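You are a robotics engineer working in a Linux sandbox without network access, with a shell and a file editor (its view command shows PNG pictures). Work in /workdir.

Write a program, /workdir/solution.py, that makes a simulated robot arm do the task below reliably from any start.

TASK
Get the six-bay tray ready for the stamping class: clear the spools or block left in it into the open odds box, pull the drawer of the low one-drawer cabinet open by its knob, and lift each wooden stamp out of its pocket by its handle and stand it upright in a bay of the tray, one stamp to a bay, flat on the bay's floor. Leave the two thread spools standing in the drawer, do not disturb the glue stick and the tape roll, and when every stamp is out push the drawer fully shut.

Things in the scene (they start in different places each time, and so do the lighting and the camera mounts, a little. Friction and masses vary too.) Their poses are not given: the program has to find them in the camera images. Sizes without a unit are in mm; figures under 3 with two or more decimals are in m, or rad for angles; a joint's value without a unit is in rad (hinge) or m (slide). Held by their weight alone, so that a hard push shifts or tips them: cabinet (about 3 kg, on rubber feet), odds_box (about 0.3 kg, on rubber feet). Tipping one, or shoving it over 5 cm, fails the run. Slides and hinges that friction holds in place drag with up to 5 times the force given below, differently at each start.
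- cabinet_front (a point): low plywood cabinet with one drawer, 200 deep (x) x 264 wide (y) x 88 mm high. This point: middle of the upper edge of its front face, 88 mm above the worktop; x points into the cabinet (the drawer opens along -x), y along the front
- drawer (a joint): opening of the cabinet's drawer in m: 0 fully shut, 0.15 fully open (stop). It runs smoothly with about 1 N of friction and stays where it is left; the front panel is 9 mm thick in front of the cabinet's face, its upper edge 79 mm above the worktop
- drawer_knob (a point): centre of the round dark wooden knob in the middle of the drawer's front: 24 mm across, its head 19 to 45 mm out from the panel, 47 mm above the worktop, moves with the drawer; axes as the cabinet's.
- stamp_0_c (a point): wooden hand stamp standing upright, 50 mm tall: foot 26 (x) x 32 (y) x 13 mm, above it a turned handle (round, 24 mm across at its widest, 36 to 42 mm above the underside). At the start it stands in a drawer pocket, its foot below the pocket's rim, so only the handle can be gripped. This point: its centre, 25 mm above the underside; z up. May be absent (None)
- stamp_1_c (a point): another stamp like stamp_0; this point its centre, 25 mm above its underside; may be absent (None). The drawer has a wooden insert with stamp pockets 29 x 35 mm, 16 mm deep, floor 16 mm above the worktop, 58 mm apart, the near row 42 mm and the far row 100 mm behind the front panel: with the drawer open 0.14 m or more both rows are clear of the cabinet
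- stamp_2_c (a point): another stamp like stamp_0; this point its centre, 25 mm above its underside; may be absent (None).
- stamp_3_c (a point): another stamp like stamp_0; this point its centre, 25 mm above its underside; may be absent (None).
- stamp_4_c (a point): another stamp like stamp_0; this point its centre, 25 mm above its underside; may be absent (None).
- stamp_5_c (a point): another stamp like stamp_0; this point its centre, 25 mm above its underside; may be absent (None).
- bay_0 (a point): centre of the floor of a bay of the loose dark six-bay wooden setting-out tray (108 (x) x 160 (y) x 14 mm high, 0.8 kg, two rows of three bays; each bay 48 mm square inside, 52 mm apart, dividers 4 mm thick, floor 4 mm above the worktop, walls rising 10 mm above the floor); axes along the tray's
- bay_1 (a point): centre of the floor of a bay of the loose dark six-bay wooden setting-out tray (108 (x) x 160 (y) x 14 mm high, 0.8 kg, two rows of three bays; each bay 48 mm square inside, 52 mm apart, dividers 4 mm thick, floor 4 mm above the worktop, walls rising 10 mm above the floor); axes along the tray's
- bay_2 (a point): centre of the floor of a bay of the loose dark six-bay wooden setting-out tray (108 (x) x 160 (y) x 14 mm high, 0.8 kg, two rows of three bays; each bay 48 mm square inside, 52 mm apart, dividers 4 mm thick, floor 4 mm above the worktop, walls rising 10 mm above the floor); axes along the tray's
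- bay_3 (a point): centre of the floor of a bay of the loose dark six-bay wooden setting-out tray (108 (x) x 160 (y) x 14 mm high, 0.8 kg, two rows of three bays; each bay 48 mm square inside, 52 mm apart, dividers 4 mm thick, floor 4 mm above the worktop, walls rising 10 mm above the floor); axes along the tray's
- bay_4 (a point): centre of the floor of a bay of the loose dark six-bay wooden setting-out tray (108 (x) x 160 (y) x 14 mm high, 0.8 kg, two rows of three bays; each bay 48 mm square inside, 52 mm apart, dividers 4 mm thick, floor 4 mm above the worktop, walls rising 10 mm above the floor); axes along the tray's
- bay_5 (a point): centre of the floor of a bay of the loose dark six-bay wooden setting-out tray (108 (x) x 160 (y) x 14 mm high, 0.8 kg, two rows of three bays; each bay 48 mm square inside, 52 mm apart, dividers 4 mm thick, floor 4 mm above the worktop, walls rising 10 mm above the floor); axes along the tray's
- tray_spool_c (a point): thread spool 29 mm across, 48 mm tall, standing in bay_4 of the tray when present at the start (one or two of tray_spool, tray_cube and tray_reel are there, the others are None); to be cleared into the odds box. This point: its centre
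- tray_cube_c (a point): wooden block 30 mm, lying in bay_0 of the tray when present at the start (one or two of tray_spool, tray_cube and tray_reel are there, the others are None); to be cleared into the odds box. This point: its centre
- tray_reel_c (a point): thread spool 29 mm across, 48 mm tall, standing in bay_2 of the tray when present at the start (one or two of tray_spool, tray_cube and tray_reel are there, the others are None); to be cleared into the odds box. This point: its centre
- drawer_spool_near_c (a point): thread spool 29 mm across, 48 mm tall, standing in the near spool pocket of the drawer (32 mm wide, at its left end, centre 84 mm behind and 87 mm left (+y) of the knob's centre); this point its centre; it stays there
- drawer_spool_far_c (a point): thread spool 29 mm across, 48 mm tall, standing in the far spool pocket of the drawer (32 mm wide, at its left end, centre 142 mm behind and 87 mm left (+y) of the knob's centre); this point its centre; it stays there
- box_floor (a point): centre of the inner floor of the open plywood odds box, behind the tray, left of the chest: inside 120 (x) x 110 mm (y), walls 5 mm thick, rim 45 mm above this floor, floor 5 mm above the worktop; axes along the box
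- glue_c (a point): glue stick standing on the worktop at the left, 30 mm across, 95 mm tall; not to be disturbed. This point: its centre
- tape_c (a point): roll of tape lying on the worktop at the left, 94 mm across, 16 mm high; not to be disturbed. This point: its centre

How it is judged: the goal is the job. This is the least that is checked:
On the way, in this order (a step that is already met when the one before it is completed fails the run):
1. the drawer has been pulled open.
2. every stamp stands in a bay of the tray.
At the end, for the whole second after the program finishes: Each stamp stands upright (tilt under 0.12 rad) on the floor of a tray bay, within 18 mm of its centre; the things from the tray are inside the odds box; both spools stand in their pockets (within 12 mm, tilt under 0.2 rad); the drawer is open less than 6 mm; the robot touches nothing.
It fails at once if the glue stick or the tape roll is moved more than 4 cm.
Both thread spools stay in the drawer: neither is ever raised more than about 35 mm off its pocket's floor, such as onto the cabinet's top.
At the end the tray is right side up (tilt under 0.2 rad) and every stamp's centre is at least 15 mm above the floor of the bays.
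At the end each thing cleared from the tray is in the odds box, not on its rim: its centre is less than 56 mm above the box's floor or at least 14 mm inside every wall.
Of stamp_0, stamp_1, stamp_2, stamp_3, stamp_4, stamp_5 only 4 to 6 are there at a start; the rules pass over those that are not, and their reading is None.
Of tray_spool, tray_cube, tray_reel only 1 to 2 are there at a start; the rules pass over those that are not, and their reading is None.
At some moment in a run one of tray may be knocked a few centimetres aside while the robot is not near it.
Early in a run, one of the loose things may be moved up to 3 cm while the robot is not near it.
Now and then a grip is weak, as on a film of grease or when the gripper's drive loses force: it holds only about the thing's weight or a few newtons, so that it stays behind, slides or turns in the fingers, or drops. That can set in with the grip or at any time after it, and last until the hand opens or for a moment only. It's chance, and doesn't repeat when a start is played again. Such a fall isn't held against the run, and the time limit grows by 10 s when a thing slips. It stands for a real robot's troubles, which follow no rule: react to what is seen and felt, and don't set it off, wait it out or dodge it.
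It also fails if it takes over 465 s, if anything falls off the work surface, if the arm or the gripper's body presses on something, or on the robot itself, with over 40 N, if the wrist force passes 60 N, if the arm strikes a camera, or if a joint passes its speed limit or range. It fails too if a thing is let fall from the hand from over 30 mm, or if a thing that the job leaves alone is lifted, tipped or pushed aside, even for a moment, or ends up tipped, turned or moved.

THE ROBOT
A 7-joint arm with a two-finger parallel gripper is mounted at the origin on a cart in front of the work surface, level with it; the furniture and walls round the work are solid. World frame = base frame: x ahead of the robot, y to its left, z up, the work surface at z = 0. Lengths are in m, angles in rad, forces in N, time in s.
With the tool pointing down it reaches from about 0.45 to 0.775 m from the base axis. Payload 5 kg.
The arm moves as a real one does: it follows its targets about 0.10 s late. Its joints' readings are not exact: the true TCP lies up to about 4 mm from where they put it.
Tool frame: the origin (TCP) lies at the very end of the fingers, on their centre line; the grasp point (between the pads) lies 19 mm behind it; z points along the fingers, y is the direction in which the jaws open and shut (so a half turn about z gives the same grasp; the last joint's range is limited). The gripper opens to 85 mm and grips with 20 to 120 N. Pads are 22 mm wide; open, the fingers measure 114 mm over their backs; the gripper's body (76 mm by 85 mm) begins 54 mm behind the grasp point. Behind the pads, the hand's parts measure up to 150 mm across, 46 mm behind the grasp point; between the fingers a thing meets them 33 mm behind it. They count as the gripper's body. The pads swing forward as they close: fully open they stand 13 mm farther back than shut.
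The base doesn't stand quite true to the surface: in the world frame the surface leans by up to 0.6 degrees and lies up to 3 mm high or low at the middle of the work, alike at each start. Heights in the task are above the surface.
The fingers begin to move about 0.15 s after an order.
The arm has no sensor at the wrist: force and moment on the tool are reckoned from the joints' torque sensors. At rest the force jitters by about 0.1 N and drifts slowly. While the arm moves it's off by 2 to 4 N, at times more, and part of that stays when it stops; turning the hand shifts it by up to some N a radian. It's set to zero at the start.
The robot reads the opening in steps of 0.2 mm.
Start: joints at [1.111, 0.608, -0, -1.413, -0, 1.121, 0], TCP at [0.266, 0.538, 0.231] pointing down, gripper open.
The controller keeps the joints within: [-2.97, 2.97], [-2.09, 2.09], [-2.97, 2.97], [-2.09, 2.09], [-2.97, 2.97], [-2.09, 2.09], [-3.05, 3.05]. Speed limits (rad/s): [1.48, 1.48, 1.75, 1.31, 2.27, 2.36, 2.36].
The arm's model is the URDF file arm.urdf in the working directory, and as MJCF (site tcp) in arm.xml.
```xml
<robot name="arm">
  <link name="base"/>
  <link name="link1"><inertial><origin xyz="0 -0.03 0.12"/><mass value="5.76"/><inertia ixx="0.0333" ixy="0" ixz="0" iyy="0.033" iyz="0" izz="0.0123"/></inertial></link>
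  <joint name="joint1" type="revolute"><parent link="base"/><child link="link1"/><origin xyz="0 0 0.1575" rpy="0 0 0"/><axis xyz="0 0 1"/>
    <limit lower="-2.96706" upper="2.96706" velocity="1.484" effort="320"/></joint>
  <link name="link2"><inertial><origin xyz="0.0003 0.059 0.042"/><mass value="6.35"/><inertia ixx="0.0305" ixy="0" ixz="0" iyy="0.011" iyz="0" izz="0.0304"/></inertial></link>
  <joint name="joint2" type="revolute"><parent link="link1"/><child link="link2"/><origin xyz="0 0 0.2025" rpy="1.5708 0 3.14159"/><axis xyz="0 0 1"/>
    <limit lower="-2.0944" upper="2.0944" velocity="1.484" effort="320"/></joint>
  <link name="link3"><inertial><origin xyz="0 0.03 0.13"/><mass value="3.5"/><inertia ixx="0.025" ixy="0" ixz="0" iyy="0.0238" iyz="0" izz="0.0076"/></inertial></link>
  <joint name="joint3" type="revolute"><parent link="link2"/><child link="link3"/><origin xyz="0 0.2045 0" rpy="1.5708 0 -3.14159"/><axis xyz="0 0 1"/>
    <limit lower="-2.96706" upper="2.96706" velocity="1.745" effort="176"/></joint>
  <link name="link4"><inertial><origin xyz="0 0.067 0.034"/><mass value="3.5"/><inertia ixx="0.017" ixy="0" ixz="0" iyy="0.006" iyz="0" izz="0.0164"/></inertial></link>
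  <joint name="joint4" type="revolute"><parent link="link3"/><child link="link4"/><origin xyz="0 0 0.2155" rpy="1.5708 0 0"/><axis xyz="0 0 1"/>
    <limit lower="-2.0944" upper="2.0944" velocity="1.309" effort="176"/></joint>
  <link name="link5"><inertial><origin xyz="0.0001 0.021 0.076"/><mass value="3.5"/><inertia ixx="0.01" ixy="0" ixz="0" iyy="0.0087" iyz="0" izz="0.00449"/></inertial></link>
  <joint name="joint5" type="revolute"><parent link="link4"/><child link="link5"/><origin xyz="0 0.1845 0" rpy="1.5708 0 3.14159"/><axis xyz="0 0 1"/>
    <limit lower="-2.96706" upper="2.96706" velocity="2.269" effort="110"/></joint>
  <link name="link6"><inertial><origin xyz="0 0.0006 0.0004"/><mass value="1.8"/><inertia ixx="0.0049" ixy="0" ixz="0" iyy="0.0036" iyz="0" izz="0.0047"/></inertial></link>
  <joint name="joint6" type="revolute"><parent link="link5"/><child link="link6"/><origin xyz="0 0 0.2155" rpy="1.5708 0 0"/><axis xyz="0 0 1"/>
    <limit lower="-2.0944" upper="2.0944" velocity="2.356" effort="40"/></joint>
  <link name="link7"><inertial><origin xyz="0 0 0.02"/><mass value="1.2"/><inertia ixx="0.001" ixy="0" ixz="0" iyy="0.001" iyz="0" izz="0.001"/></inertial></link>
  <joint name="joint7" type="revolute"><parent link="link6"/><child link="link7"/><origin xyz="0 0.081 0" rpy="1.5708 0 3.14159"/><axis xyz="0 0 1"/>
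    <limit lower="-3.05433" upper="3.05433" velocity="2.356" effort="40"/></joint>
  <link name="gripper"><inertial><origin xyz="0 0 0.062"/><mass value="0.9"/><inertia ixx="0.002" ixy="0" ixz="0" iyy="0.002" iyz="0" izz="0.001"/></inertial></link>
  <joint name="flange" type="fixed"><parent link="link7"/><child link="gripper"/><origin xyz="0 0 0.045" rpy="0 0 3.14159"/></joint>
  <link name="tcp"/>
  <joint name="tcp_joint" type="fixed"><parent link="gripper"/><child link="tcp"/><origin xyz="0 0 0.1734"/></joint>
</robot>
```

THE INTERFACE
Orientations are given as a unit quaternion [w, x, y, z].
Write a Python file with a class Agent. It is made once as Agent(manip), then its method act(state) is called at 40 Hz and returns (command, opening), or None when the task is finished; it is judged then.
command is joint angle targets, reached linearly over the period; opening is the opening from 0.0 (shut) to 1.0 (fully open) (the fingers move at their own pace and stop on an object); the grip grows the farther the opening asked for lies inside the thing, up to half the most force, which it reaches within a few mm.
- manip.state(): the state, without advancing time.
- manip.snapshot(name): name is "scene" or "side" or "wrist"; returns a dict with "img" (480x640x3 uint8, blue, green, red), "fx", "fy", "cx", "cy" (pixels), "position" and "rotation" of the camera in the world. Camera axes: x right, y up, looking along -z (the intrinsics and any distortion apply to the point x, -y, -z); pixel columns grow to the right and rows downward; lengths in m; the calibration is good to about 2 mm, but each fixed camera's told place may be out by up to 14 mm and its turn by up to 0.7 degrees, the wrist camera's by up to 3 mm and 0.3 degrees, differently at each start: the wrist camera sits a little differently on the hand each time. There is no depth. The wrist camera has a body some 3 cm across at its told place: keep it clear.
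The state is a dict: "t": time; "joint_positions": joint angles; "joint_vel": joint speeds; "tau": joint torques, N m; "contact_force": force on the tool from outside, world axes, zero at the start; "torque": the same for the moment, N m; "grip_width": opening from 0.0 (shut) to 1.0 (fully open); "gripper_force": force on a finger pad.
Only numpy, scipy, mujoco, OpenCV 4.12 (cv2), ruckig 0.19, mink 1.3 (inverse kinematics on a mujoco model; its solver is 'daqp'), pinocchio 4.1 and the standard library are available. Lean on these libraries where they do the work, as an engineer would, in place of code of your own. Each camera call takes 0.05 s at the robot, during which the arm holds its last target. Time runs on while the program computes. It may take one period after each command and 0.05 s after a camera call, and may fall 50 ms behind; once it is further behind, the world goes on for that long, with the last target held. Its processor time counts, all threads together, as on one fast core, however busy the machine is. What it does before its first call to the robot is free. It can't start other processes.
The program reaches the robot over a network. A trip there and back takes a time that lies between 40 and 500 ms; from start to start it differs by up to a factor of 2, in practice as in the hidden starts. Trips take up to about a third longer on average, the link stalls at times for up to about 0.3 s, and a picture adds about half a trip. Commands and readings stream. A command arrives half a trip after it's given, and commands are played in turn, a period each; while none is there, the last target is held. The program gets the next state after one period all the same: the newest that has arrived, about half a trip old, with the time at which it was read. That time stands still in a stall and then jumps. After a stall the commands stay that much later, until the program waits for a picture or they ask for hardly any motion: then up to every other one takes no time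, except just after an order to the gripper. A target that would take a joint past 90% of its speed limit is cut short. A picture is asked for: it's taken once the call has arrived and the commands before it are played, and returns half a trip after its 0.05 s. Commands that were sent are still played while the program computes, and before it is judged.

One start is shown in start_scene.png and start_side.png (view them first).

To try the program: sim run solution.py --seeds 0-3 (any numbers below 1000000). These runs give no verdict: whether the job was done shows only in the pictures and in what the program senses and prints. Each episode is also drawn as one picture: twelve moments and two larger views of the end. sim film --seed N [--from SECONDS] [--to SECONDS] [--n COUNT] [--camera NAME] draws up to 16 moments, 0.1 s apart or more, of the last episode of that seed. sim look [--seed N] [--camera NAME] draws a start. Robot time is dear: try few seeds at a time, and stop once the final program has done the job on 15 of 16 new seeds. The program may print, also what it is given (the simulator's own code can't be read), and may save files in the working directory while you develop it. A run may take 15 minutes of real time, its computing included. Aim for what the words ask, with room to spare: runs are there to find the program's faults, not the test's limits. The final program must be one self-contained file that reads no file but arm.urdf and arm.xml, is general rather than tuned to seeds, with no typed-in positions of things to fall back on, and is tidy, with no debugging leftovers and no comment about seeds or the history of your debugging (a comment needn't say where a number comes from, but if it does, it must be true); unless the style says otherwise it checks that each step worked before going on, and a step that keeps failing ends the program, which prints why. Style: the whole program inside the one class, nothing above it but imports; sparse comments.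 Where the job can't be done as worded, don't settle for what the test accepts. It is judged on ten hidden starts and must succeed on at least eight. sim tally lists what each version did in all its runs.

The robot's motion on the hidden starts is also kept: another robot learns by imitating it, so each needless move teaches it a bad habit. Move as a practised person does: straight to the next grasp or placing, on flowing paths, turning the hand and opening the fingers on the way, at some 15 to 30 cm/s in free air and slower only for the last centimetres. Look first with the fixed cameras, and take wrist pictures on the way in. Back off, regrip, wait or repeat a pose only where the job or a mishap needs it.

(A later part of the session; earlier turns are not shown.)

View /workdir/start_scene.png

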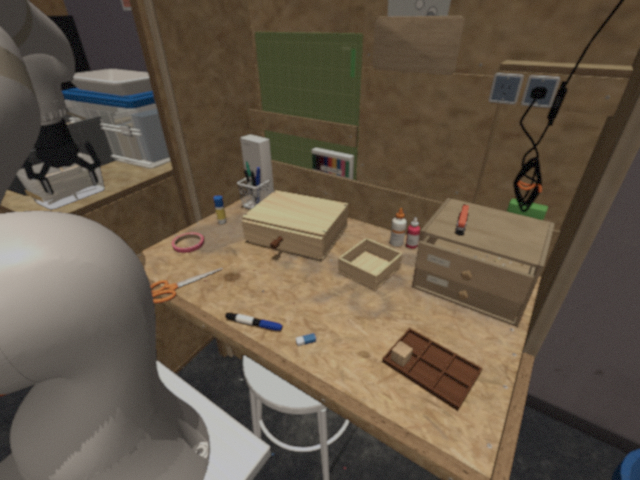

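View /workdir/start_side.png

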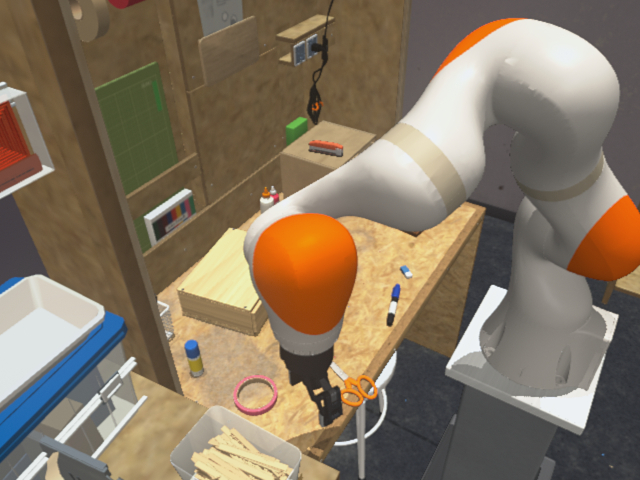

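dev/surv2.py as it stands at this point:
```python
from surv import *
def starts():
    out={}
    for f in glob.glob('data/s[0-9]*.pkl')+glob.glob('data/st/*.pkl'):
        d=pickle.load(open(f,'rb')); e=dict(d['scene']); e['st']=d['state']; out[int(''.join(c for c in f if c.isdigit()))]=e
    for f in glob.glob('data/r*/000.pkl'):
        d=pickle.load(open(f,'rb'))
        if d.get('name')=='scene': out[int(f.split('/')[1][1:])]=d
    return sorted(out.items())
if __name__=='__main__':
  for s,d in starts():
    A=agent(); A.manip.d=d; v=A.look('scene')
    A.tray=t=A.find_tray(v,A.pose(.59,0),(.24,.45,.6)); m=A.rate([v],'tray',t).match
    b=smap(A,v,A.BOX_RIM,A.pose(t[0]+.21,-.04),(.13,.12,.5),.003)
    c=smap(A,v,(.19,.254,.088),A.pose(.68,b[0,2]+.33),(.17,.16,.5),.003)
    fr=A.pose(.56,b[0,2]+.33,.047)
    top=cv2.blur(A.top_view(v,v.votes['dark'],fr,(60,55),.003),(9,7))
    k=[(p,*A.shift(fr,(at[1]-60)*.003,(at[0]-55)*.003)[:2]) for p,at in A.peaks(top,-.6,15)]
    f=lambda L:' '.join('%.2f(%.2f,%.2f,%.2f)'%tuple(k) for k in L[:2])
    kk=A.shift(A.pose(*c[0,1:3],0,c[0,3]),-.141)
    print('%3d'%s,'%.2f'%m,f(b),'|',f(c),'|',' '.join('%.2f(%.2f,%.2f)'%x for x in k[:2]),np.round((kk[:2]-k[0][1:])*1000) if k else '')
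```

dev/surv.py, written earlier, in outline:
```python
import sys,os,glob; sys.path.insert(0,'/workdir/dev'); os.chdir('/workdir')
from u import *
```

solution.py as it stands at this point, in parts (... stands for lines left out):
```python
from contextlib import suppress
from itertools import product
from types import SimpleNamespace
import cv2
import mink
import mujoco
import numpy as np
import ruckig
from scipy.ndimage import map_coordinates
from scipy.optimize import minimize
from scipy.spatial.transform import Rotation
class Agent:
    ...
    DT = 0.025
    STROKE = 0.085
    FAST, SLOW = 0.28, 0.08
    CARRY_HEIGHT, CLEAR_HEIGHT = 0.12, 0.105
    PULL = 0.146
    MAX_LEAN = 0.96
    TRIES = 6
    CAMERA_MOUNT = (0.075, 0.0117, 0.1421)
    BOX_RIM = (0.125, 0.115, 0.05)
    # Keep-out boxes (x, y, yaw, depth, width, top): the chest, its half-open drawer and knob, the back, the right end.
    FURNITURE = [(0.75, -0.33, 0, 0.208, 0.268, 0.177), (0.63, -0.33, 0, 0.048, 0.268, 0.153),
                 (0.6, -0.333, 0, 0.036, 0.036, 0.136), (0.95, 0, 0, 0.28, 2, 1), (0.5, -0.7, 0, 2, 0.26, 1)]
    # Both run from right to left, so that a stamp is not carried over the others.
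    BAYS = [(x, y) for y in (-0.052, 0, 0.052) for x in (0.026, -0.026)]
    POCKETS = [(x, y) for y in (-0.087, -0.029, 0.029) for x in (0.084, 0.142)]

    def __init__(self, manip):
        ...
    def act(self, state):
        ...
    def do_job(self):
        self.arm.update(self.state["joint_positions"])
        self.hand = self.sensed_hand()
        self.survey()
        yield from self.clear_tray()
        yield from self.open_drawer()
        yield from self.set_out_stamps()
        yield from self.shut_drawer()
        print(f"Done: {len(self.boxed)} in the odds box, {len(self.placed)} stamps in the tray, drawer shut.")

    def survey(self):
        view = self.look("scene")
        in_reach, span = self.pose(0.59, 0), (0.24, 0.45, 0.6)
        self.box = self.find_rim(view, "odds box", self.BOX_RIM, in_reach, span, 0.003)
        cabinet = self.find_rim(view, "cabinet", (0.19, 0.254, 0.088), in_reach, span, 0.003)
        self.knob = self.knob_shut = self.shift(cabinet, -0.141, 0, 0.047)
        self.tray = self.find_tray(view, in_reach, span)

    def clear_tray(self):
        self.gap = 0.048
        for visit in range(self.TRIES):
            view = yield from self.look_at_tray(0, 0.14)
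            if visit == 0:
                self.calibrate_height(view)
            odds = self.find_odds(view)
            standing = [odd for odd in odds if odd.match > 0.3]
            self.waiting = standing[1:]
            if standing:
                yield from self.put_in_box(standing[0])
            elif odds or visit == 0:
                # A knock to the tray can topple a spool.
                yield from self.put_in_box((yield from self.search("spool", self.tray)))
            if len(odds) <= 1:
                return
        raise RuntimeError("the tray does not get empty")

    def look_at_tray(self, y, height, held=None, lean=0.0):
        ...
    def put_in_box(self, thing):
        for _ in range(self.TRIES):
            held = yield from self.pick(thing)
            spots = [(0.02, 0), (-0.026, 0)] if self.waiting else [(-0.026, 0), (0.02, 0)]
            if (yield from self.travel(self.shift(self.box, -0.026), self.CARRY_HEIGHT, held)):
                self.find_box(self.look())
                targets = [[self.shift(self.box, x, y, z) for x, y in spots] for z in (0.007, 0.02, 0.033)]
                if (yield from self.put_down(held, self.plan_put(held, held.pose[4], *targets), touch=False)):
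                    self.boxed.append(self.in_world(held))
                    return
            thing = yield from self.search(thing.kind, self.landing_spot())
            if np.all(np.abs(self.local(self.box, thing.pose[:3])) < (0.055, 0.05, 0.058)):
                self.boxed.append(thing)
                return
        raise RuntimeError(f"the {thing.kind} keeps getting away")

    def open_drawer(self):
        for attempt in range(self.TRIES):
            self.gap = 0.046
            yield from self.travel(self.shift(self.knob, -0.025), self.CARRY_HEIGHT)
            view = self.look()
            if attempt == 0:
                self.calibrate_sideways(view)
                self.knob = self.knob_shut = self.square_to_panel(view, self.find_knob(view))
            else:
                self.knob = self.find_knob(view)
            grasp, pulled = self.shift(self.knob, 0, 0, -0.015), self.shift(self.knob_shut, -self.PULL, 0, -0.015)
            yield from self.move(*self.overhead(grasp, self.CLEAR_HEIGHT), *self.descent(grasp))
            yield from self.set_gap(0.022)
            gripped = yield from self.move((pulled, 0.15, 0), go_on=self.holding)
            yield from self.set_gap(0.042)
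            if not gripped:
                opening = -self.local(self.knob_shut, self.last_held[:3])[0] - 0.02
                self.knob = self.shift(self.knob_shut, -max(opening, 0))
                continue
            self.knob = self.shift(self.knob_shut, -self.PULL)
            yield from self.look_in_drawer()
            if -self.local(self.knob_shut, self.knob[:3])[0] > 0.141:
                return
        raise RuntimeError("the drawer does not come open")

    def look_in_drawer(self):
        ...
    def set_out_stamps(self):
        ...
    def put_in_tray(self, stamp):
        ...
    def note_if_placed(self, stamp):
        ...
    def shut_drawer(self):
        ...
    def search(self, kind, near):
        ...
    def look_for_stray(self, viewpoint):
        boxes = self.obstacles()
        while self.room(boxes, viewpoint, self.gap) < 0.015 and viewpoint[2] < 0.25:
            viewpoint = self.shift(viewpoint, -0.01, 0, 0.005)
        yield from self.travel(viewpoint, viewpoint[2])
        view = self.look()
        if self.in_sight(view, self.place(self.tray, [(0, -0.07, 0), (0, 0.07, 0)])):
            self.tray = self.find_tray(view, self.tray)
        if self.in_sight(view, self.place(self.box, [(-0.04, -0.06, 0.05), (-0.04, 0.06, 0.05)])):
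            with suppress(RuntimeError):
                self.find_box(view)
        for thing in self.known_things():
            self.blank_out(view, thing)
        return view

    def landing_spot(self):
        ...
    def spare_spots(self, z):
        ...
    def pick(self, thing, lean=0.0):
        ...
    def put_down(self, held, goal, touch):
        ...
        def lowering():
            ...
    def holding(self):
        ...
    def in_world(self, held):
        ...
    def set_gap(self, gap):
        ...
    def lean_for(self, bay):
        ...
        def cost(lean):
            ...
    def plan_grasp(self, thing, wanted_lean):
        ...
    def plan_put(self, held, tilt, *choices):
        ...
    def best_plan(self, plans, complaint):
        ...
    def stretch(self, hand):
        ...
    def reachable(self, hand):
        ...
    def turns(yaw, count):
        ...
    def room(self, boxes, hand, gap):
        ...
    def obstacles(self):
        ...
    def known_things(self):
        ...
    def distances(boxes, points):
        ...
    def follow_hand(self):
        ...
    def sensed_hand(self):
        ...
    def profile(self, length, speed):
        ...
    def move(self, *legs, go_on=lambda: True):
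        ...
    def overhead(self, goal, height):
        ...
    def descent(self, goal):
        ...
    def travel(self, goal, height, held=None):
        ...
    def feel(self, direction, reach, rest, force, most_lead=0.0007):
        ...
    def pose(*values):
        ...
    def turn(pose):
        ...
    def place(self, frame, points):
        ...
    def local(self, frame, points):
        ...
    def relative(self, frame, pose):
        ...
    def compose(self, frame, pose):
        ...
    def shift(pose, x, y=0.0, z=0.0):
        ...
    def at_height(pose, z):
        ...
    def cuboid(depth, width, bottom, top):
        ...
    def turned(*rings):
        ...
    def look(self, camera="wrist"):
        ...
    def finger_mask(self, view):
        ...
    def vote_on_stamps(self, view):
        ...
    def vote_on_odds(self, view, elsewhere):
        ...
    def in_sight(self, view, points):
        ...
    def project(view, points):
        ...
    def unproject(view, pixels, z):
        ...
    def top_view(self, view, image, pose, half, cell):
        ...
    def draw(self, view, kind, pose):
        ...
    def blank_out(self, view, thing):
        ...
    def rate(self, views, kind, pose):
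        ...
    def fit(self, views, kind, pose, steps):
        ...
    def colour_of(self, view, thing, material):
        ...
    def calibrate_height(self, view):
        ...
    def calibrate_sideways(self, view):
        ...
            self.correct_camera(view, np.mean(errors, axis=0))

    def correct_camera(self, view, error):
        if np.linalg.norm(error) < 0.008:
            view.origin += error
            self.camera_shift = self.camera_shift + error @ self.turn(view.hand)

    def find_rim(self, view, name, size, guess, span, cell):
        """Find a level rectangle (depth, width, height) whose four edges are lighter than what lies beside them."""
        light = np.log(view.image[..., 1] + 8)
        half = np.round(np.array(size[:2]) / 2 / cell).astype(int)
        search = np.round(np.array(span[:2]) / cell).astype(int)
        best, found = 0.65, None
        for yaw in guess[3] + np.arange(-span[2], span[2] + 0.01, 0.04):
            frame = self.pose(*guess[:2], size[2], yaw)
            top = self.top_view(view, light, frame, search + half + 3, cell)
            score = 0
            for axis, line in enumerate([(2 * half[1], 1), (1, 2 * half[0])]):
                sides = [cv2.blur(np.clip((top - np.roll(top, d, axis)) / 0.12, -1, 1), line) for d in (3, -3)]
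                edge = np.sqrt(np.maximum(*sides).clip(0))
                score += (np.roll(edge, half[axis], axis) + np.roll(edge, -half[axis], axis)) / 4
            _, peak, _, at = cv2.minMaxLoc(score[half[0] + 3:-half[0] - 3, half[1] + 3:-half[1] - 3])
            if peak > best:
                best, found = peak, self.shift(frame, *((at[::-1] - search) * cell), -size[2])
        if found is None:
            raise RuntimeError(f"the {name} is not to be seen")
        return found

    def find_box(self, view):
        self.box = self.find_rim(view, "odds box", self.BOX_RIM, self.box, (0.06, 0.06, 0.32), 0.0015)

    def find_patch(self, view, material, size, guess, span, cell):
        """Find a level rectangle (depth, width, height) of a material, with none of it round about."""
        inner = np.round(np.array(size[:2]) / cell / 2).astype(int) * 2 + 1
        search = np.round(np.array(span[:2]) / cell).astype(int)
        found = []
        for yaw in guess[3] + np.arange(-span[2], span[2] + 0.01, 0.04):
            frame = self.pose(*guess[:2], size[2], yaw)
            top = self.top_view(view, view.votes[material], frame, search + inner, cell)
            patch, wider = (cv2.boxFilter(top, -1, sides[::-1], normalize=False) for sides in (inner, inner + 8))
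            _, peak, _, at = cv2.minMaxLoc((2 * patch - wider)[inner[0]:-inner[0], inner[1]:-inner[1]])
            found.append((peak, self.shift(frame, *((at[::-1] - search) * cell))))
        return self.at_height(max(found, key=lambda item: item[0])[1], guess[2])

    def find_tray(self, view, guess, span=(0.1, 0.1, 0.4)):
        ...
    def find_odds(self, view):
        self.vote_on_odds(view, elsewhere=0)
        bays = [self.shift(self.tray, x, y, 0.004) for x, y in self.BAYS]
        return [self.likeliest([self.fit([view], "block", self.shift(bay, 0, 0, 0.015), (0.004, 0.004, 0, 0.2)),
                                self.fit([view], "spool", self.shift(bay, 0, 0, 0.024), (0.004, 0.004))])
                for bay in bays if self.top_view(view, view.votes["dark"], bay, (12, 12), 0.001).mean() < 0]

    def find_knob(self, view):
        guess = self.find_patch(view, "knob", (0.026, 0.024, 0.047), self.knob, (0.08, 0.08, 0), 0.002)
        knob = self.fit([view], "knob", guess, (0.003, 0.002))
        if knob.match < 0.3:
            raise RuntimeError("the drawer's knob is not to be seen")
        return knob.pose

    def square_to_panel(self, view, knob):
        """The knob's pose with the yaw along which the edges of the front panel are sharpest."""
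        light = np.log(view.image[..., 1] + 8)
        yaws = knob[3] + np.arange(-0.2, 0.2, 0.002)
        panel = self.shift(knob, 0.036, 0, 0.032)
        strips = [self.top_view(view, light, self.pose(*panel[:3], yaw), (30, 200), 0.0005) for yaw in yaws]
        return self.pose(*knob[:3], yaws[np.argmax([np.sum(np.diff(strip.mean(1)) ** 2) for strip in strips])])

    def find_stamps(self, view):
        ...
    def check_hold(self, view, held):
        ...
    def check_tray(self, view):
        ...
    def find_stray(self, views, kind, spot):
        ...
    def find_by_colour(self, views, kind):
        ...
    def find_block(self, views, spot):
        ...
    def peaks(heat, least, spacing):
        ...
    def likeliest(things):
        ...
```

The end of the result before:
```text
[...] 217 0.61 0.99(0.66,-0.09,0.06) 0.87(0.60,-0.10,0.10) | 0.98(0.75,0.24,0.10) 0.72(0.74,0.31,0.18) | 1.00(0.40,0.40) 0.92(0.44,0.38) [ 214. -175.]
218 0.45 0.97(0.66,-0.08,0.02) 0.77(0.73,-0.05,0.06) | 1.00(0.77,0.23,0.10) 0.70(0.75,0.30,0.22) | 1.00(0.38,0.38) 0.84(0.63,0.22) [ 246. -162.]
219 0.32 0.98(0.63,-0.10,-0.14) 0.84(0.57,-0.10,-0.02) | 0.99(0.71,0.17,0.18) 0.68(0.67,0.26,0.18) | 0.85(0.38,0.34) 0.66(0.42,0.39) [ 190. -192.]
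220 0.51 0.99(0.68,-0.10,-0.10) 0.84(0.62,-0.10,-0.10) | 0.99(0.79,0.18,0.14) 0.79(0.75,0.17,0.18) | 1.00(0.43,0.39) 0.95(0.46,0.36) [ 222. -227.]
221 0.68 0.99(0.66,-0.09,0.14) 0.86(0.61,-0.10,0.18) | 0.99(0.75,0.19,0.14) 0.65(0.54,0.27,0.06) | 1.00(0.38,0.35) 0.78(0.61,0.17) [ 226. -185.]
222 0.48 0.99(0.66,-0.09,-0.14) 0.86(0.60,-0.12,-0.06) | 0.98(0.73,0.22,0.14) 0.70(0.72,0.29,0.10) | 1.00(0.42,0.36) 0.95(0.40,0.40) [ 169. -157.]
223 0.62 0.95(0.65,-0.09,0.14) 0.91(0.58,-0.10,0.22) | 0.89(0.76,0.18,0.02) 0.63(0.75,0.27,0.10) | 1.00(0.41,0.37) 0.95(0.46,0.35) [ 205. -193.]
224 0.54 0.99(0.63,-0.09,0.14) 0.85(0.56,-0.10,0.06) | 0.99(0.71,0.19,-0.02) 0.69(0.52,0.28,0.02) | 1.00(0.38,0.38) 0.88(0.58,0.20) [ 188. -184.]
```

```bash
cd /workdir && cp solution.py dev/v20.py && python - <<'E'
s=open('solution.py').read()
def rep(a,b):
    global s
    assert s.count(a)==1,a
    s=s.replace(a,b)
a=s.index("    def survey(self):"); b=s.index("    def clear_tray(self):")
s=s[:a]+'''    def survey(self):
        """Look for the tray anywhere in reach, for the odds box behind it and for the knob left of the box."""
        view = self.look("scene")
        self.tray = self.find_tray(view, self.pose(0.59, 0), (0.24, 0.45, 0.6))
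        self.box = self.find_box(view, self.pose(self.tray[0] + 0.22, 0), (0.14, 0.18, 0.48), 0.003, (0.05, 0.002))
        self.knob = self.knob_shut = self.spot_knob(view, self.pose(0.62, self.box[1] + 0.3, 0.047), (0.13, 0.13, 0))

'''+s[b:]
a=s.index("    def find_rim("); b=s.index("    def find_patch(")
s=s[:a]+'''    def find_box(self, view, guess, span=(0.06, 0.06, 0.32), cell=0.0015, heights=(0.05,)):
        """Find the odds box by its outline at the given heights, which is lighter than what lies beside it."""
        light = np.log(view.image[..., 1] + 8)
        half = np.round(np.array([0.125, 0.115]) / 2 / cell).astype(int)
        search = np.round(np.array(span[:2]) / cell).astype(int)
        best, found = 0.65, None
        for yaw in guess[3] + np.arange(-span[2], span[2] + 0.01, 0.04):
            score = 0
            for height in heights:
                top = self.top_view(view, light, self.pose(*guess[:2], height, yaw), search + half + 3, cell)
                for axis, line in enumerate([(2 * half[1], 1), (1, 2 * half[0])]):
                    sides = [cv2.blur(np.clip((top - np.roll(top, d, axis)) / 0.12, -1, 1), line) for d in (3, -3)]
                    edge = np.sqrt(np.maximum(*sides).clip(0))
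                    score += (np.roll(edge, half[axis], axis) + np.roll(edge, -half[axis], axis)) / 4 / len(heights)
            _, peak, _, at = cv2.minMaxLoc(score[half[0] + 3:-half[0] - 3, half[1] + 3:-half[1] - 3])
            if peak > best:
                best, found = peak, self.shift(self.pose(*guess[:2], 0, yaw), *((at[::-1] - search) * cell))
        if found is None:
            raise RuntimeError("the odds box is not to be seen")
        return found

'''+s[b:]
rep("    BOX_RIM = (0.125, 0.115, 0.05)\n","")
rep("self.find_box(self.look())","self.box = self.find_box(self.look(), self.box)")
rep("                self.find_box(view)","                self.box = self.find_box(view, self.box)")
rep("""    def find_knob(self, view):
""",'''    def spot_knob(self, view, guess, span):
        """From afar, the knob is a brown spot, darker than what lies round it."""
        red = view.image[..., 2]
        darker = 0.85 - red / np.maximum(cv2.medianBlur(red.astype(np.uint8), 31), 1)
        view.votes["knob"] = np.minimum.reduce([view.votes["knob"], darker / 0.1, (view.yellow - 0.15) / 0.1]).clip(0)
        knob = self.find_patch(view, "knob", (0.026, 0.024, 0.047), guess, span, 0.003)
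        if self.rate([view], "knob", knob).match < 0.25:
            raise RuntimeError("the cabinet is not to be seen")
        return knob

    def find_knob(self, view):
''')
rep("""                self.knob = self.knob_shut = self.square_to_panel(view, self.find_knob(view))
            else:
                self.knob = self.find_knob(view)
""","""                self.knob = self.square_to_panel(view, self.find_knob(view))
                self.knob = self.knob_shut = self.find_knob(view)
            else:
                self.knob = self.find_knob(view)
""")
rep("np.arange(-0.2, 0.2, 0.002)","np.arange(-0.4, 0.4, 0.002)")
open('solution.py','w').write(s)
E
cat > dev/surv3.py <<'E'
from surv2 import *
import v20
ims=[]
for s,d in starts():
    A=agent(); A.manip.d=d
    maps=[]; mm=cv2.minMaxLoc
    def spy(x): maps.append(x.copy()); return mm(x)
    cv2.minMaxLoc=spy
    try: A.survey()
    except RuntimeError as e: print(s,e); continue
    finally: cv2.minMaxLoc=mm
    km=maps[-1]; bm=maps[-26:-1]; out=[]
    g=A.pose(A.tray[0]+.22,0)
    for m,yaw in zip(bm,np.arange(-.48,.49,.04)):
        for p,at in A.peaks(m,.5,10): out.append((p,*A.shift(A.pose(*g[:2],0,yaw),*((np.array(at[::-1])-np.array(m.shape)//2)*.003))[:2]))
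    out=np.array(out); far=np.hypot(*(out[:,1:]-A.box[:2]).T)>.035
    kp=[round(p) for p,_ in A.peaks(km,-99,12)][:2]
    v=A.look('scene'); A.spot_knob(v,A.knob,(.01,.01,0)); m=A.rate([v],'knob',A.knob).match
    B=v20.Agent(A.manip)
    try: c=B.shift(B.find_rim(v,'c',(.19,.254,.088),A.shift(A.knob,.141),(.06,.06,.3),.003),-.141); e=np.round((c-A.knob)[:2]*1000)
    except RuntimeError: e=None
    print('%3d box %.2f next %.2f'%(s,out[:,0].max(),out[far,0].max()),A.box[[0,1,3]].round(2),'knob',kp,'%.2f'%m,A.knob[:2].round(2),e)
    im=d['img'].copy()
    cv2.polylines(im,[A.project(v,A.place(A.box,A.cuboid(.125,.115,.05,.05)[[0,2,6,4]])).round().astype(np.int32)],True,(0,255,0)); cv2.circle(im,tuple(map(int,A.project(v,A.knob[:3]))),10,(0,255,0))
    ims.append(im[190:320,210:460])
mont(ims,8,1)
E
cd dev; python surv3.py
```

View /workdir/pics/m.png

```text
  0 box 0.85 next 0.69 [ 0.65 -0.07 -0.2 ] knob [36, 0] 0.43 [0.6  0.19] [-0. -4.]
  1 box 0.86 next 0.80 [ 0.66 -0.11  0.04] knob [34, 1] 0.59 [0.59 0.22] [3. 2.]
  2 box 0.86 next 0.77 [ 0.63 -0.07 -0.16] knob [35, 5] 0.64 [0.56 0.2 ] [ 3. -0.]
  3 box 0.92 next 0.79 [ 0.65 -0.11  0.04] knob [37, 3] 0.41 [0.54 0.16] [ 5. -2.]
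  4 box 0.89 next 0.78 [ 0.65 -0.09 -0.  ] knob [26, 0] 0.30 [0.6  0.22] [ 3. -6.]
  5 box 0.92 next 0.75 [ 0.63 -0.07 -0.04] knob [35, 1] 0.37 [0.6  0.23] [ 3. -2.]
  6 box 0.78 next 0.73 [ 0.67 -0.09  0.12] knob [33, 13] 0.45 [0.59 0.2 ] [9. 4.]
  7 box 0.91 next 0.81 [ 0.64 -0.1  -0.04] knob [33, 0] 0.30 [0.58 0.23] [ 6. -0.]
  8 box 0.87 next 0.74 [ 0.65 -0.1  -0.04] knob [32, 1] 0.41 [0.58 0.22] [4. 2.]
  9 box 0.86 next 0.77 [ 0.63 -0.09 -0.08] knob [34, 5] 0.55 [0.61 0.18] [4. 2.]
 10 box 0.86 next 0.72 [ 0.66 -0.06 -0.04] knob [32, 1] 0.63 [0.63 0.2 ] [ 3. -3.]
 11 box 0.76 next 0.72 [ 0.64 -0.09 -0.  ] knob [36, 0] 0.64 [0.53 0.2 ] [-0. -1.]
12 the cabinet is not to be seen
 13 box 0.89 next 0.85 [ 0.66 -0.07  0.12] knob [32, 12] 0.65 [0.6  0.23] [ 9. -3.]
 14 box 0.85 next 0.70 [ 0.64 -0.07 -0.12] knob [28, 0] 0.48 [0.61 0.19] [ 1. -1.]
 15 box 0.92 next 0.81 [ 0.64 -0.08  0.12] knob [33, 3] 0.44 [0.59 0.22] [3. 5.]
 16 box 0.89 next 0.79 [ 0.62 -0.08  0.08] knob [38, 5] 0.30 [0.58 0.19] [3. 3.]
 17 box 0.79 next 0.74 [ 0.67 -0.1   0.08] knob [41, 16] 0.46 [0.6  0.18] [12.  1.]
 18 box 0.83 next 0.71 [ 0.64 -0.12  0.08] knob [36, 0] 0.62 [0.58 0.22] [0. 5.]
 19 box 0.85 next 0.74 [ 0.62 -0.07 -0.  ] knob [30, 0] 0.67 [0.56 0.25] [-0. -3.]
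 20 box 0.80 next 0.69 [ 0.67 -0.1  -0.04] knob [31, 6] 0.61 [0.57 0.19] [ 6. -2.]
 21 box 0.93 next 0.76 [ 0.67 -0.08  0.04] knob [40, 2] 0.32 [0.62 0.23] [15.  3.]
 22 box 0.80 next 0.71 [ 0.6 -0.1 -0.2] knob [24, 0] 0.28 [0.56 0.16] [-9. -6.]
 23 box 0.86 next 0.70 [ 0.66 -0.09 -0.08] knob [31, 0] 0.54 [0.6  0.23] [ 6. -3.]
100 box 0.79 next 0.78 [ 0.66 -0.11 -0.08] knob [42, 15] 0.51 [0.62 0.22] [12. -1.]
110 box 0.75 next 0.67 [ 0.61 -0.1  -0.04] knob [31, 8] 0.66 [0.6  0.18] [ 3. -2.]
111 box 0.85 next 0.69 [ 0.64 -0.1   0.04] knob [33, 0] 0.62 [0.55 0.16] [ 3. -7.]
200 box 0.93 next 0.79 [ 0.65 -0.09 -0.04] knob [23, 4] 0.76 [0.6  0.23] [6. 3.]
201 box 0.92 next 0.85 [ 0.66 -0.07  0.04] knob [39, 9] 0.52 [0.62 0.19] [11. -1.]
202 box 0.89 next 0.78 [ 0.62 -0.08  0.12] knob [33, 8] 0.59 [0.55 0.16] [ 2. -4.]
203 box 0.78 next 0.66 [ 0.67 -0.07 -0.16] knob [32, 3] 0.66 [0.62 0.19] [ 0. -3.]
204 box 0.88 next 0.74 [ 0.66 -0.09 -0.16] knob [28, 0] 0.68 [0.59 0.22] [-0. -0.]
205 box 0.86 next 0.71 [ 0.65 -0.06  0.04] knob [32, 0] 0.56 [0.62 0.19] None
206 the cabinet is not to be seen
207 box 0.83 next 0.75 [ 0.65 -0.08 -0.  ] knob [47, 26] 0.33 [0.57 0.18] [9. 4.]
208 box 0.81 next 0.70 [ 0.66 -0.13  0.16] knob [35, 0] 0.48 [0.64 0.21] [6. 1.]
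209 box 0.75 next 0.69 [ 0.64 -0.09  0.12] knob [26, 9] 0.71 [0.56 0.23] [9. 2.]
210 box 0.90 next 0.81 [ 0.65 -0.08  0.12] knob [30, 14] 0.63 [0.6  0.22] [8. 2.]
211 box 0.77 next 0.67 [ 0.62 -0.08 -0.04] knob [37, 16] 0.32 [0.55 0.17] [ 2. -2.]
212 box 0.84 next 0.74 [ 0.62 -0.09  0.12] knob [39, 4] 0.51 [0.57 0.16] [ 2. -4.]
213 box 0.88 next 0.78 [ 0.63 -0.12  0.08] knob [37, 13] 0.59 [0.58 0.2 ] [6. 3.]
214 box 0.93 next 0.81 [ 0.63 -0.09 -0.04] knob [40, 4] 0.51 [0.54 0.15] [ 4. -4.]
215 box 0.87 next 0.75 [ 0.68 -0.09 -0.04] knob [43, 21] 0.54 [0.63 0.15] [13.  6.]
216 box 0.85 next 0.81 [ 0.65 -0.11 -0.  ] knob [44, 17] 0.41 [0.62 0.22] [11.  2.]
217 box 0.90 next 0.80 [ 0.66 -0.1   0.08] knob [29, 0] 0.60 [0.61 0.23] [ 2. -2.]
218 box 0.78 next 0.75 [ 0.67 -0.08 -0.  ] knob [27, 15] 0.66 [0.62 0.21] [8. 2.]
219 the cabinet is not to be seen
220 box 0.83 next 0.73 [ 0.68 -0.11 -0.04] knob [43, 18] 0.45 [0.64 0.15] [9. 3.]
221 box 0.79 next 0.70 [ 0.66 -0.09  0.16] knob [32, 11] 0.72 [0.6  0.17] [ 8. -1.]
222 box 0.86 next 0.75 [ 0.65 -0.08 -0.16] knob [34, 12] 0.65 [0.58 0.2 ] [4. 5.]
223 box 0.82 next 0.73 [ 0.64 -0.09  0.12] knob [44, 18] 0.34 [0.61 0.18] [ 9. -6.]
224 box 0.80 next 0.79 [ 0.62 -0.1   0.12] knob [43, 12] 0.40 [0.57 0.19] [3. 6.]
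```

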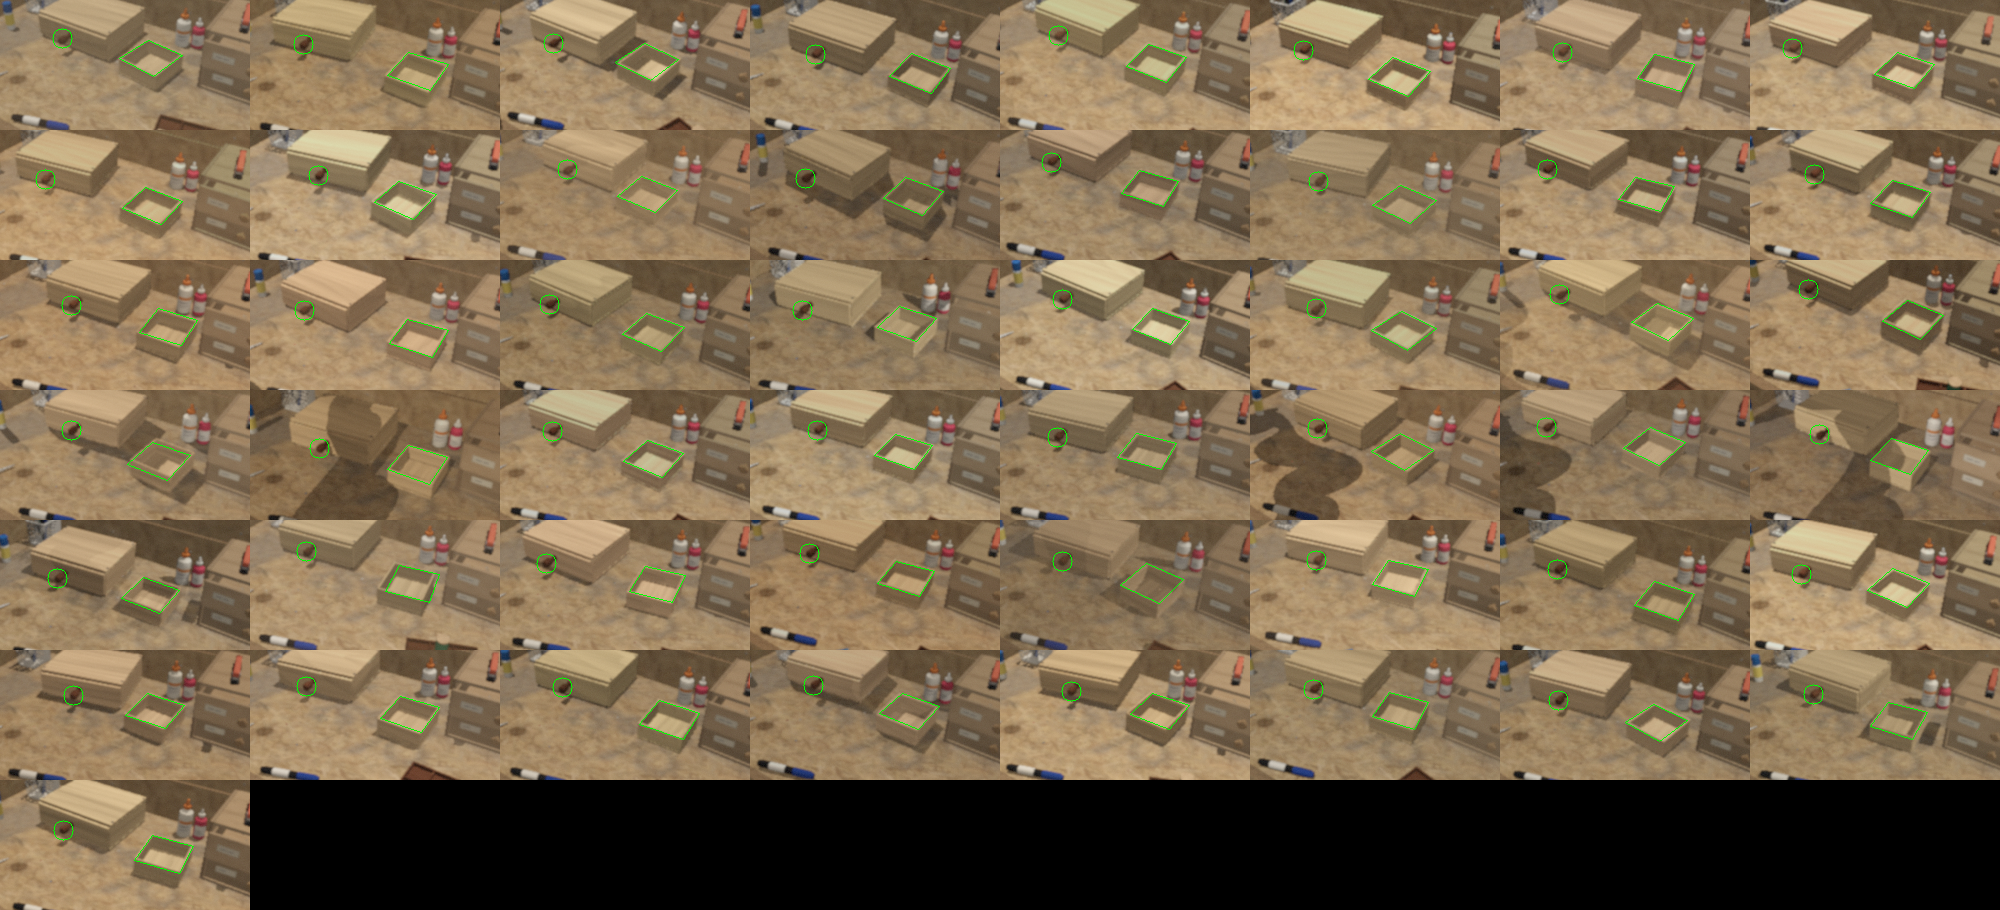

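```bash
cd /workdir && python - <<'E'
s=open('solution.py').read()
def rep(a,b):
    global s
    assert s.count(a)==1,a
    s=s.replace(a,b)
a=s.index("    def spot_knob("); b=s.index("    def find_knob(")
s=s[:a]+'''    def spot_knob(self, view, guess):
        """From afar, the knob is a brown spot, darker than what lies round it."""
        red, half, cell = view.image[..., 2], np.array([45, 45]), 0.003
        darker = 0.85 - red / np.maximum(cv2.medianBlur(red.astype(np.uint8), 31), 1)
        votes = np.minimum.reduce([view.votes["knob"], darker / 0.1, (view.yellow - 0.15) / 0.1]).clip(0)
        _, peak, _, at = cv2.minMaxLoc(cv2.GaussianBlur(self.top_view(view, votes, guess, half, cell), (0, 0), 4))
        if peak < 0.2:
            raise RuntimeError("the cabinet is not to be seen")
        return self.shift(guess, *((at[::-1] - half) * cell))

'''+s[b:]
rep("0.047), (0.13, 0.13, 0))","0.047))")
rep("0.003, (0.05, 0.002))","0.003, base=0.2)")
rep('''span=(0.06, 0.06, 0.32), cell=0.0015, heights=(0.05,)):
        """Find the odds box by its outline at the given heights, which is lighter than what lies beside it."""''',
'''span=(0.085, 0.06, 0.32), cell=0.0015, base=0.0):
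        """Find the odds box by the light edges of its rim and, with the given weight, by those of its base."""''')
rep("for height in heights:","for height, weight in [(0.05, 1 - base), (0.002, base)] if base else [(0.05, 1)]:")
rep("score += (np.roll(edge, half[axis], axis) + np.roll(edge, -half[axis], axis)) / 4 / len(heights)","score += weight * (np.roll(edge, half[axis], axis) + np.roll(edge, -half[axis], axis)) / 4")
open('solution.py','w').write(s)
s=open('dev/surv3.py').read()
rep("kp=[round(p) for p,_ in A.peaks(km,-99,12)][:2]","kp=[round(p,2) for p,_ in A.peaks(km,-99,20)][:2]")
rep("A.spot_knob(v,A.knob,(.01,.01,0)); m=A.rate([v],'knob',A.knob).match","m=out[:,0].max()-out[far,0].max()")
open('dev/surv3.py','w').write(s)
E
cd dev; python surv3.py; cat > w3.py <<'E'
from surv import *
import time
for f in sorted(glob.glob('data/r*/*.pkl')):
    d=pickle.load(open(f,'rb'))
    if d.get('by') not in('put_in_box','open_drawer'): continue
    A=agent(); d['attrs'].pop('colours',None); v=load(A,d)
    if d['by']=='put_in_box':
        try:
            b=A.find_box(v,A.box); r=[np.round((A.find_box(v,A.shift(b,x,y))-b)[:2]*1000) for x,y in((-.065,-.02),(.03,.03))]
            print(f,'box',((b-A.box)[:2]*1000).round(),*r, smap(A,v,(.125,.115,.05),A.box,(.085,.06,.32),.0015)[:2,0].round(2))
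        except RuntimeError as e: print(f,e)
    else:
        k0=A.knob.copy(); R=[]
        for dy in (0,-.25,.25):
            A.knob=k0+A.pose(0.01,0,0,dy); t=time.process_time()
            try: A.knob=A.square_to_panel(v,A.find_knob(v)); R.append(A.find_knob(v))
            except RuntimeError as e: print(f,dy,e)
        print(f,'knob yaw',R[0][3].round(3),k0[3].round(2),*[((r-R[0])[[0,1,3]]*1000).round(1) for r in R[1:]],'%.2fs'%(time.process_time()-t))
E
python w3.py | sort -k2,2 -s
```

```text
  0 box 0.92 next 0.74 [ 0.65 -0.07 -0.2 ] knob [0.47, 0.0] 0.18 [0.61 0.19] [-3. -3.]
  1 box 0.92 next 0.80 [ 0.65 -0.11  0.04] knob [0.58, 0.0] 0.12 [0.6  0.22] [-8. -3.]
  2 box 0.94 next 0.78 [ 0.63 -0.07 -0.12] knob [0.64, 0.01] 0.15 [0.57 0.2 ] [-6. -3.]
  3 box 0.96 next 0.85 [ 0.65 -0.1   0.04] knob [0.41, 0.0] 0.11 [0.55 0.16] [2. 1.]
  4 box 0.93 next 0.79 [ 0.65 -0.08  0.04] knob [0.33, 0.0] 0.14 [0.61 0.21] [-0. -0.]
  5 box 0.96 next 0.75 [ 0.63 -0.07 -0.04] knob [0.41, 0.0] 0.20 [0.6  0.22] [-3.  3.]
  6 box 0.91 next 0.80 [ 0.67 -0.09  0.12] knob [0.43, 0.02] 0.11 [0.6 0.2] [6. 4.]
  7 box 0.96 next 0.79 [ 0.64 -0.09 -0.08] knob [0.36, 0.0] 0.17 [0.58 0.23] [6. 3.]
  8 box 0.93 next 0.75 [ 0.65 -0.09 -0.04] knob [0.41, 0.0] 0.18 [0.58 0.22] [1. 2.]
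  9 box 0.93 next 0.78 [ 0.63 -0.08 -0.08] knob [0.55, 0.01] 0.15 [0.62 0.18] [-5.  1.]
 10 box 0.92 next 0.74 [ 0.66 -0.06 -0.08] knob [0.62, 0.01] 0.19 [0.64 0.2 ] [-3. -3.]
 11 box 0.87 next 0.70 [ 0.64 -0.09 -0.  ] knob [0.6, 0.0] 0.17 [0.54 0.2 ] [-6. -3.]
12 the cabinet is not to be seen
 13 box 0.93 next 0.82 [ 0.66 -0.07  0.12] knob [0.64, 0.01] 0.11 [0.61 0.23] [ 0. -3.]
 14 box 0.91 next 0.71 [ 0.65 -0.07 -0.12] knob [0.48, 0.0] 0.19 [0.62 0.19] [-10.  -0.]
 15 box 0.95 next 0.82 [ 0.64 -0.08  0.12] knob [0.48, 0.0] 0.12 [0.59 0.22] [0. 5.]
 16 box 0.93 next 0.81 [ 0.62 -0.07  0.04] knob [0.35, 0.01] 0.13 [0.58 0.19] [6. 3.]
 17 box 0.90 next 0.79 [ 0.66 -0.1   0.08] knob [0.49, 0.02] 0.11 [0.61 0.18] [3. 6.]
 18 box 0.90 next 0.77 [ 0.65 -0.11  0.04] knob [0.61, 0.0] 0.14 [0.59 0.22] [-6.  6.]
 19 box 0.92 next 0.74 [ 0.62 -0.07 -0.  ] knob [0.67, 0.0] 0.17 [0.56 0.25] [-6. -3.]
 20 box 0.90 next 0.73 [ 0.67 -0.1  -0.08] knob [0.6, 0.01] 0.17 [0.58 0.19] [-6. -6.]
 21 box 0.96 next 0.82 [ 0.67 -0.08 -0.  ] knob [0.37, 0.01] 0.14 [0.62 0.23] [15.  3.]
 22 box 0.89 next 0.74 [ 0.61 -0.09 -0.12] knob [0.3, 0.0] 0.15 [0.56 0.16] [-9. -6.]
 23 box 0.93 next 0.71 [ 0.65 -0.09 -0.04] knob [0.57, 0.0] 0.22 [0.6  0.23] [-0. -3.]
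100 box 0.90 next 0.79 [ 0.67 -0.11 -0.04] knob [0.52, 0.03] 0.11 [0.62 0.22] [9. 2.]
110 box 0.86 next 0.76 [ 0.63 -0.1  -0.04] knob [0.64, 0.01] 0.11 [0.61 0.19] [-6. -3.]
111 box 0.90 next 0.75 [ 0.64 -0.1   0.08] knob [0.58, 0.0] 0.15 [0.56 0.16] [-6. -9.]
200 box 0.96 next 0.76 [ 0.65 -0.09 -0.08] knob [0.72, 0.01] 0.20 [0.61 0.23] [-3. -0.]
201 box 0.96 next 0.83 [ 0.66 -0.07  0.04] knob [0.53, 0.02] 0.13 [0.62 0.19] [8. 2.]
202 box 0.93 next 0.78 [ 0.62 -0.08  0.12] knob [0.58, 0.01] 0.15 [0.55 0.17] [-6. -9.]
203 box 0.88 next 0.75 [ 0.67 -0.07 -0.12] knob [0.63, 0.0] 0.13 [0.63 0.19] [-9. -3.]
204 box 0.93 next 0.73 [ 0.66 -0.09 -0.12] knob [0.66, 0.0] 0.19 [0.6  0.22] [-9.  3.]
205 box 0.92 next 0.78 [ 0.65 -0.06  0.04] knob [0.54, 0.01] 0.14 [0.62 0.19] None
206 box 0.93 next 0.80 [ 0.64 -0.08  0.16] knob [0.2, 0.0] 0.13 [0.59 0.18] [15.  0.]
207 box 0.91 next 0.81 [ 0.65 -0.08 -0.  ] knob [0.4, 0.08] 0.10 [0.57 0.17] [8. 7.]
208 box 0.90 next 0.79 [ 0.66 -0.11  0.12] knob [0.49, 0.0] 0.10 [0.64 0.21] [3. 1.]
209 box 0.86 next 0.79 [ 0.63 -0.09  0.16] knob [0.7, 0.01] 0.07 [0.57 0.23] [-0.  2.]
210 box 0.93 next 0.82 [ 0.65 -0.08  0.16] knob [0.65, 0.01] 0.12 [0.61 0.22] [-4.  1.]
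211 box 0.83 next 0.69 [ 0.62 -0.08 -0.08] knob [0.34, 0.02] 0.14 [0.56 0.17] [-0. -2.]
212 box 0.90 next 0.76 [ 0.63 -0.09  0.12] knob [0.49, 0.0] 0.14 [0.58 0.16] [-4. -5.]
213 box 0.93 next 0.75 [ 0.63 -0.12  0.08] knob [0.6, 0.01] 0.17 [0.59 0.2 ] [-3.  3.]
214 box 0.96 next 0.79 [ 0.63 -0.09 -0.08] knob [0.5, 0.0] 0.17 [0.55 0.15] [-2. -2.]
215 box 0.94 next 0.77 [ 0.67 -0.09 -0.08] knob [0.52, 0.04] 0.17 [0.63 0.15] [10.  6.]
216 box 0.93 next 0.78 [ 0.65 -0.11 -0.  ] knob [0.45, 0.05] 0.15 [0.62 0.21] [8. 5.]
217 box 0.94 next 0.80 [ 0.66 -0.1   0.08] knob [0.57, 0.0] 0.14 [0.62 0.23] [-3. -2.]
218 box 0.88 next 0.76 [ 0.66 -0.08 -0.  ] knob [0.67, 0.01] 0.12 [0.63 0.22] [-3. -2.]
219 box 0.91 next 0.76 [ 0.63 -0.1  -0.12] knob [0.23, 0.0] 0.15 [0.57 0.14] [ 1. -1.]
220 box 0.91 next 0.79 [ 0.68 -0.11 -0.04] knob [0.47, 0.05] 0.12 [0.64 0.15] [6. 3.]
221 box 0.90 next 0.74 [ 0.66 -0.09  0.16] knob [0.65, 0.01] 0.17 [0.61 0.17] [-1.  4.]
222 box 0.92 next 0.76 [ 0.66 -0.09 -0.16] knob [0.61, 0.01] 0.16 [0.59 0.2 ] [-7.  0.]
223 box 0.87 next 0.81 [ 0.64 -0.09  0.12] knob [0.39, 0.03] 0.06 [0.61 0.18] [ 9. -3.]
224 box 0.89 next 0.79 [ 0.63 -0.1   0.12] knob [0.44, 0.04] 0.10 [0.57 0.19] [3. 6.]
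data/r1/003.pkl box [0. 0.] [-0.  1.] [0. 0.] [0.92 0.63]
data/r1/006.pkl box [1. 0.] [-0.  1.] [0. 0.] [0.95 0.64]
data/r100/002.pkl box [-20.  -1.] [3. 1.] [0. 0.] [0.9  0.62]
data/r100/004.pkl box [ 1. -0.] [ 1. -1.] [0. 0.] [0.9  0.59]
data/r110/002.pkl box [55. -3.] [ 1. -0.] [3. 1.] [0.65 0.64]
data/r110/004.pkl box [-27.  -5.] [-0. -1.] [-0.  0.] [0.73 0.72]
data/r111/002.pkl box [ 5. -7.] [-1.  1.] [0. 0.] [0.91 0.68]
data/r12/002.pkl box [10.  0.] [-1.  1.] [0. 0.] [0.78 0.67]
data/r12/004.pkl box [-9.  0.] [0. 1.] [0. 0.] [0.87 0.66]
data/r13/002.pkl box [ 4. -7.] [1. 1.] [0. 0.] [0.88 0.62]
data/r14/004.pkl box [  2. -18.] [-0.  1.] [0. 0.] [0.81 0.57]
data/r15/002.pkl box [14. 12.] [ 1. -0.] [0. 0.] [0.94 0.63]
data/r16/002.pkl box [ -1. -21.] [-0. -1.] [0. 0.] [0.91 0.59]
data/r17/002.pkl box [  0. -16.] [ 1. -1.] [0. 0.] [0.85 0.69]
data/r17/004.pkl box [-13.  -2.] [4. 1.] [0. 0.] [0.82 0.67]
data/r18/002.pkl box [1. 3.] [ 0. -0.] [0. 0.] [0.9  0.59]
data/r19/006.pkl box [12. -6.] [-1. -0.] [-0.  0.] [0.79 0.65]
data/r2/003.pkl box [ 10. -13.] [1. 1.] [0. 0.] [0.94 0.63]
data/r2/006.pkl box [ 1. -0.] [-0.  1.] [-0.  0.] [0.88 0.66]
data/r20/002.pkl box [-11. -20.] [-1. -0.] [0. 0.] [0.86 0.6 ]
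data/r20/004.pkl box [0. 0.] [-1. -0.] [0. 0.] [0.88 0.69]
data/r21/002.pkl box [-13.  -8.] [-0. -1.] [0. 0.] [0.87 0.68]
data/r21/004.pkl box [0. 0.] [-0. -1.] [0. 0.] [0.86 0.65]
data/r22/002.pkl box [46. -9.] [-1. -1.] [0. 0.] [0.77 0.63]
data/r23/002.pkl box [ 7. -4.] [-0.  1.] [0. 0.] [0.95 0.67]
data/r3/004.pkl box [10. -6.] [-0.  1.] [0. 0.] [0.89 0.65]
data/r3/006.pkl box [0. 0.] [-0.  1.] [0. 0.] [0.87 0.63]
data/r6/004.pkl box [-12. -15.] [-0. -1.] [0. 0.] [0.84 0.66]
data/r6/006.pkl box [ 0. -1.] [-1.  1.] [0. 0.] [0.91 0.66]
data/r7/004.pkl box [16. -1.] [-0.  1.] [0. 0.] [0.96 0.63]
data/r8/004.pkl box [-12.   1.] [ 1. -1.] [0. 0.] [0.83 0.68]
data/r1/007.pkl knob yaw 0.172 0.2 [0.  0.1 0. ] [-0.2  0.  -0. ] 0.11s
data/r1/009.pkl knob yaw 0.172 0.17 [-0.   0.1  0. ] [-0.5  0.  -2. ] 0.09s
data/r10/003.pkl knob yaw -0.028 -0.04 [-0.   0.2  0. ] [ 0.   0.1 -0. ] 0.10s
data/r100/005.pkl knob yaw -0.06 -0.08 [-0.2  0.   0. ] [-0.2  0.  -0. ] 0.09s
data/r11/005.pkl knob yaw -0.06 -0.04 [ 0.4 -0.2  0. ] [ 0.  -0.2 -0. ] 0.10s
data/r12/005.pkl knob yaw -0.026 0.0 [ 0.5 -0.   0. ] [ 0.5 -0.1 -0. ] 0.10s
data/r13/003.pkl knob yaw -0.002 0.0 [ 0. -0.  2.] [ 0.  -0.1 -0. ] 0.10s
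data/r14/005.pkl knob yaw 0.146 0.16 [0.2 0.1 0. ] [ 0. -0. -0.] 0.09s
data/r15/003.pkl knob yaw -0.058 -0.04 [0.1 0.1 0. ] [ 0.2  0.1 -0. ] 0.09s
data/r16/003.pkl knob yaw 0.02 0.04 [-0.  0.  0.] [-0.1  0.1 -0. ] 0.10s
data/r17/005.pkl knob yaw 0.022 0.04 [-0.5 -0.2  0. ] [-0.1 -0.1 -0. ] 0.09s
data/r19/007.pkl knob yaw -0.056 -0.04 [ 0.1 -0.1  0. ] [-0.4  0.  -0. ] 0.09s
data/r2/007.pkl knob yaw -0.046 -0.04 [-0.5  0.1  0. ] [-0.5  0.  -0. ] 0.10s
data/r2/009.pkl knob yaw -0.046 -0.05 [0.2 0.  0. ] [ 0.1  0.  -2. ] 0.09s
data/r2/011.pkl knob yaw -0.048 -0.05 [-0.   0.1  2. ] [-0.2  0.1 -0. ] 0.09s
data/r20/005.pkl knob yaw 0.058 0.08 [ 0.2 -0.   0. ] [-0.1  0.2 -2. ] 0.10s
data/r21/005.pkl knob yaw -0.044 -0.04 [ 0.1 -0.   0. ] [0.  0.1 2. ] 0.09s
data/r22/003.pkl knob yaw 0.098 0.12 [0.5 0.1 0. ] [ 0.1 -0.3 -0. ] 0.09s
data/r23/003.pkl knob yaw -0.042 -0.04 [ 0.  -0.1  0. ] [ 0.  -0.1 -0. ] 0.09s
data/r3/007.pkl knob yaw 0.08 0.08 [-0.4 -0.   0. ] [ 0. -0. -0.] 0.09s
data/r6/011.pkl knob yaw 0.028 0.04 [ 0.5 -0.1  0. ] [ 0.   0.1 -0. ] 0.09s
data/r7/005.pkl knob yaw -0.008 0.0 [-0.2  0.   0. ] [ 0.8  0.  -0. ] 0.09s
data/r8/005.pkl knob yaw 0.128 0.16 [-0.2  0.1  0. ] [-0.2 -0.1 -0. ] 0.09s
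```

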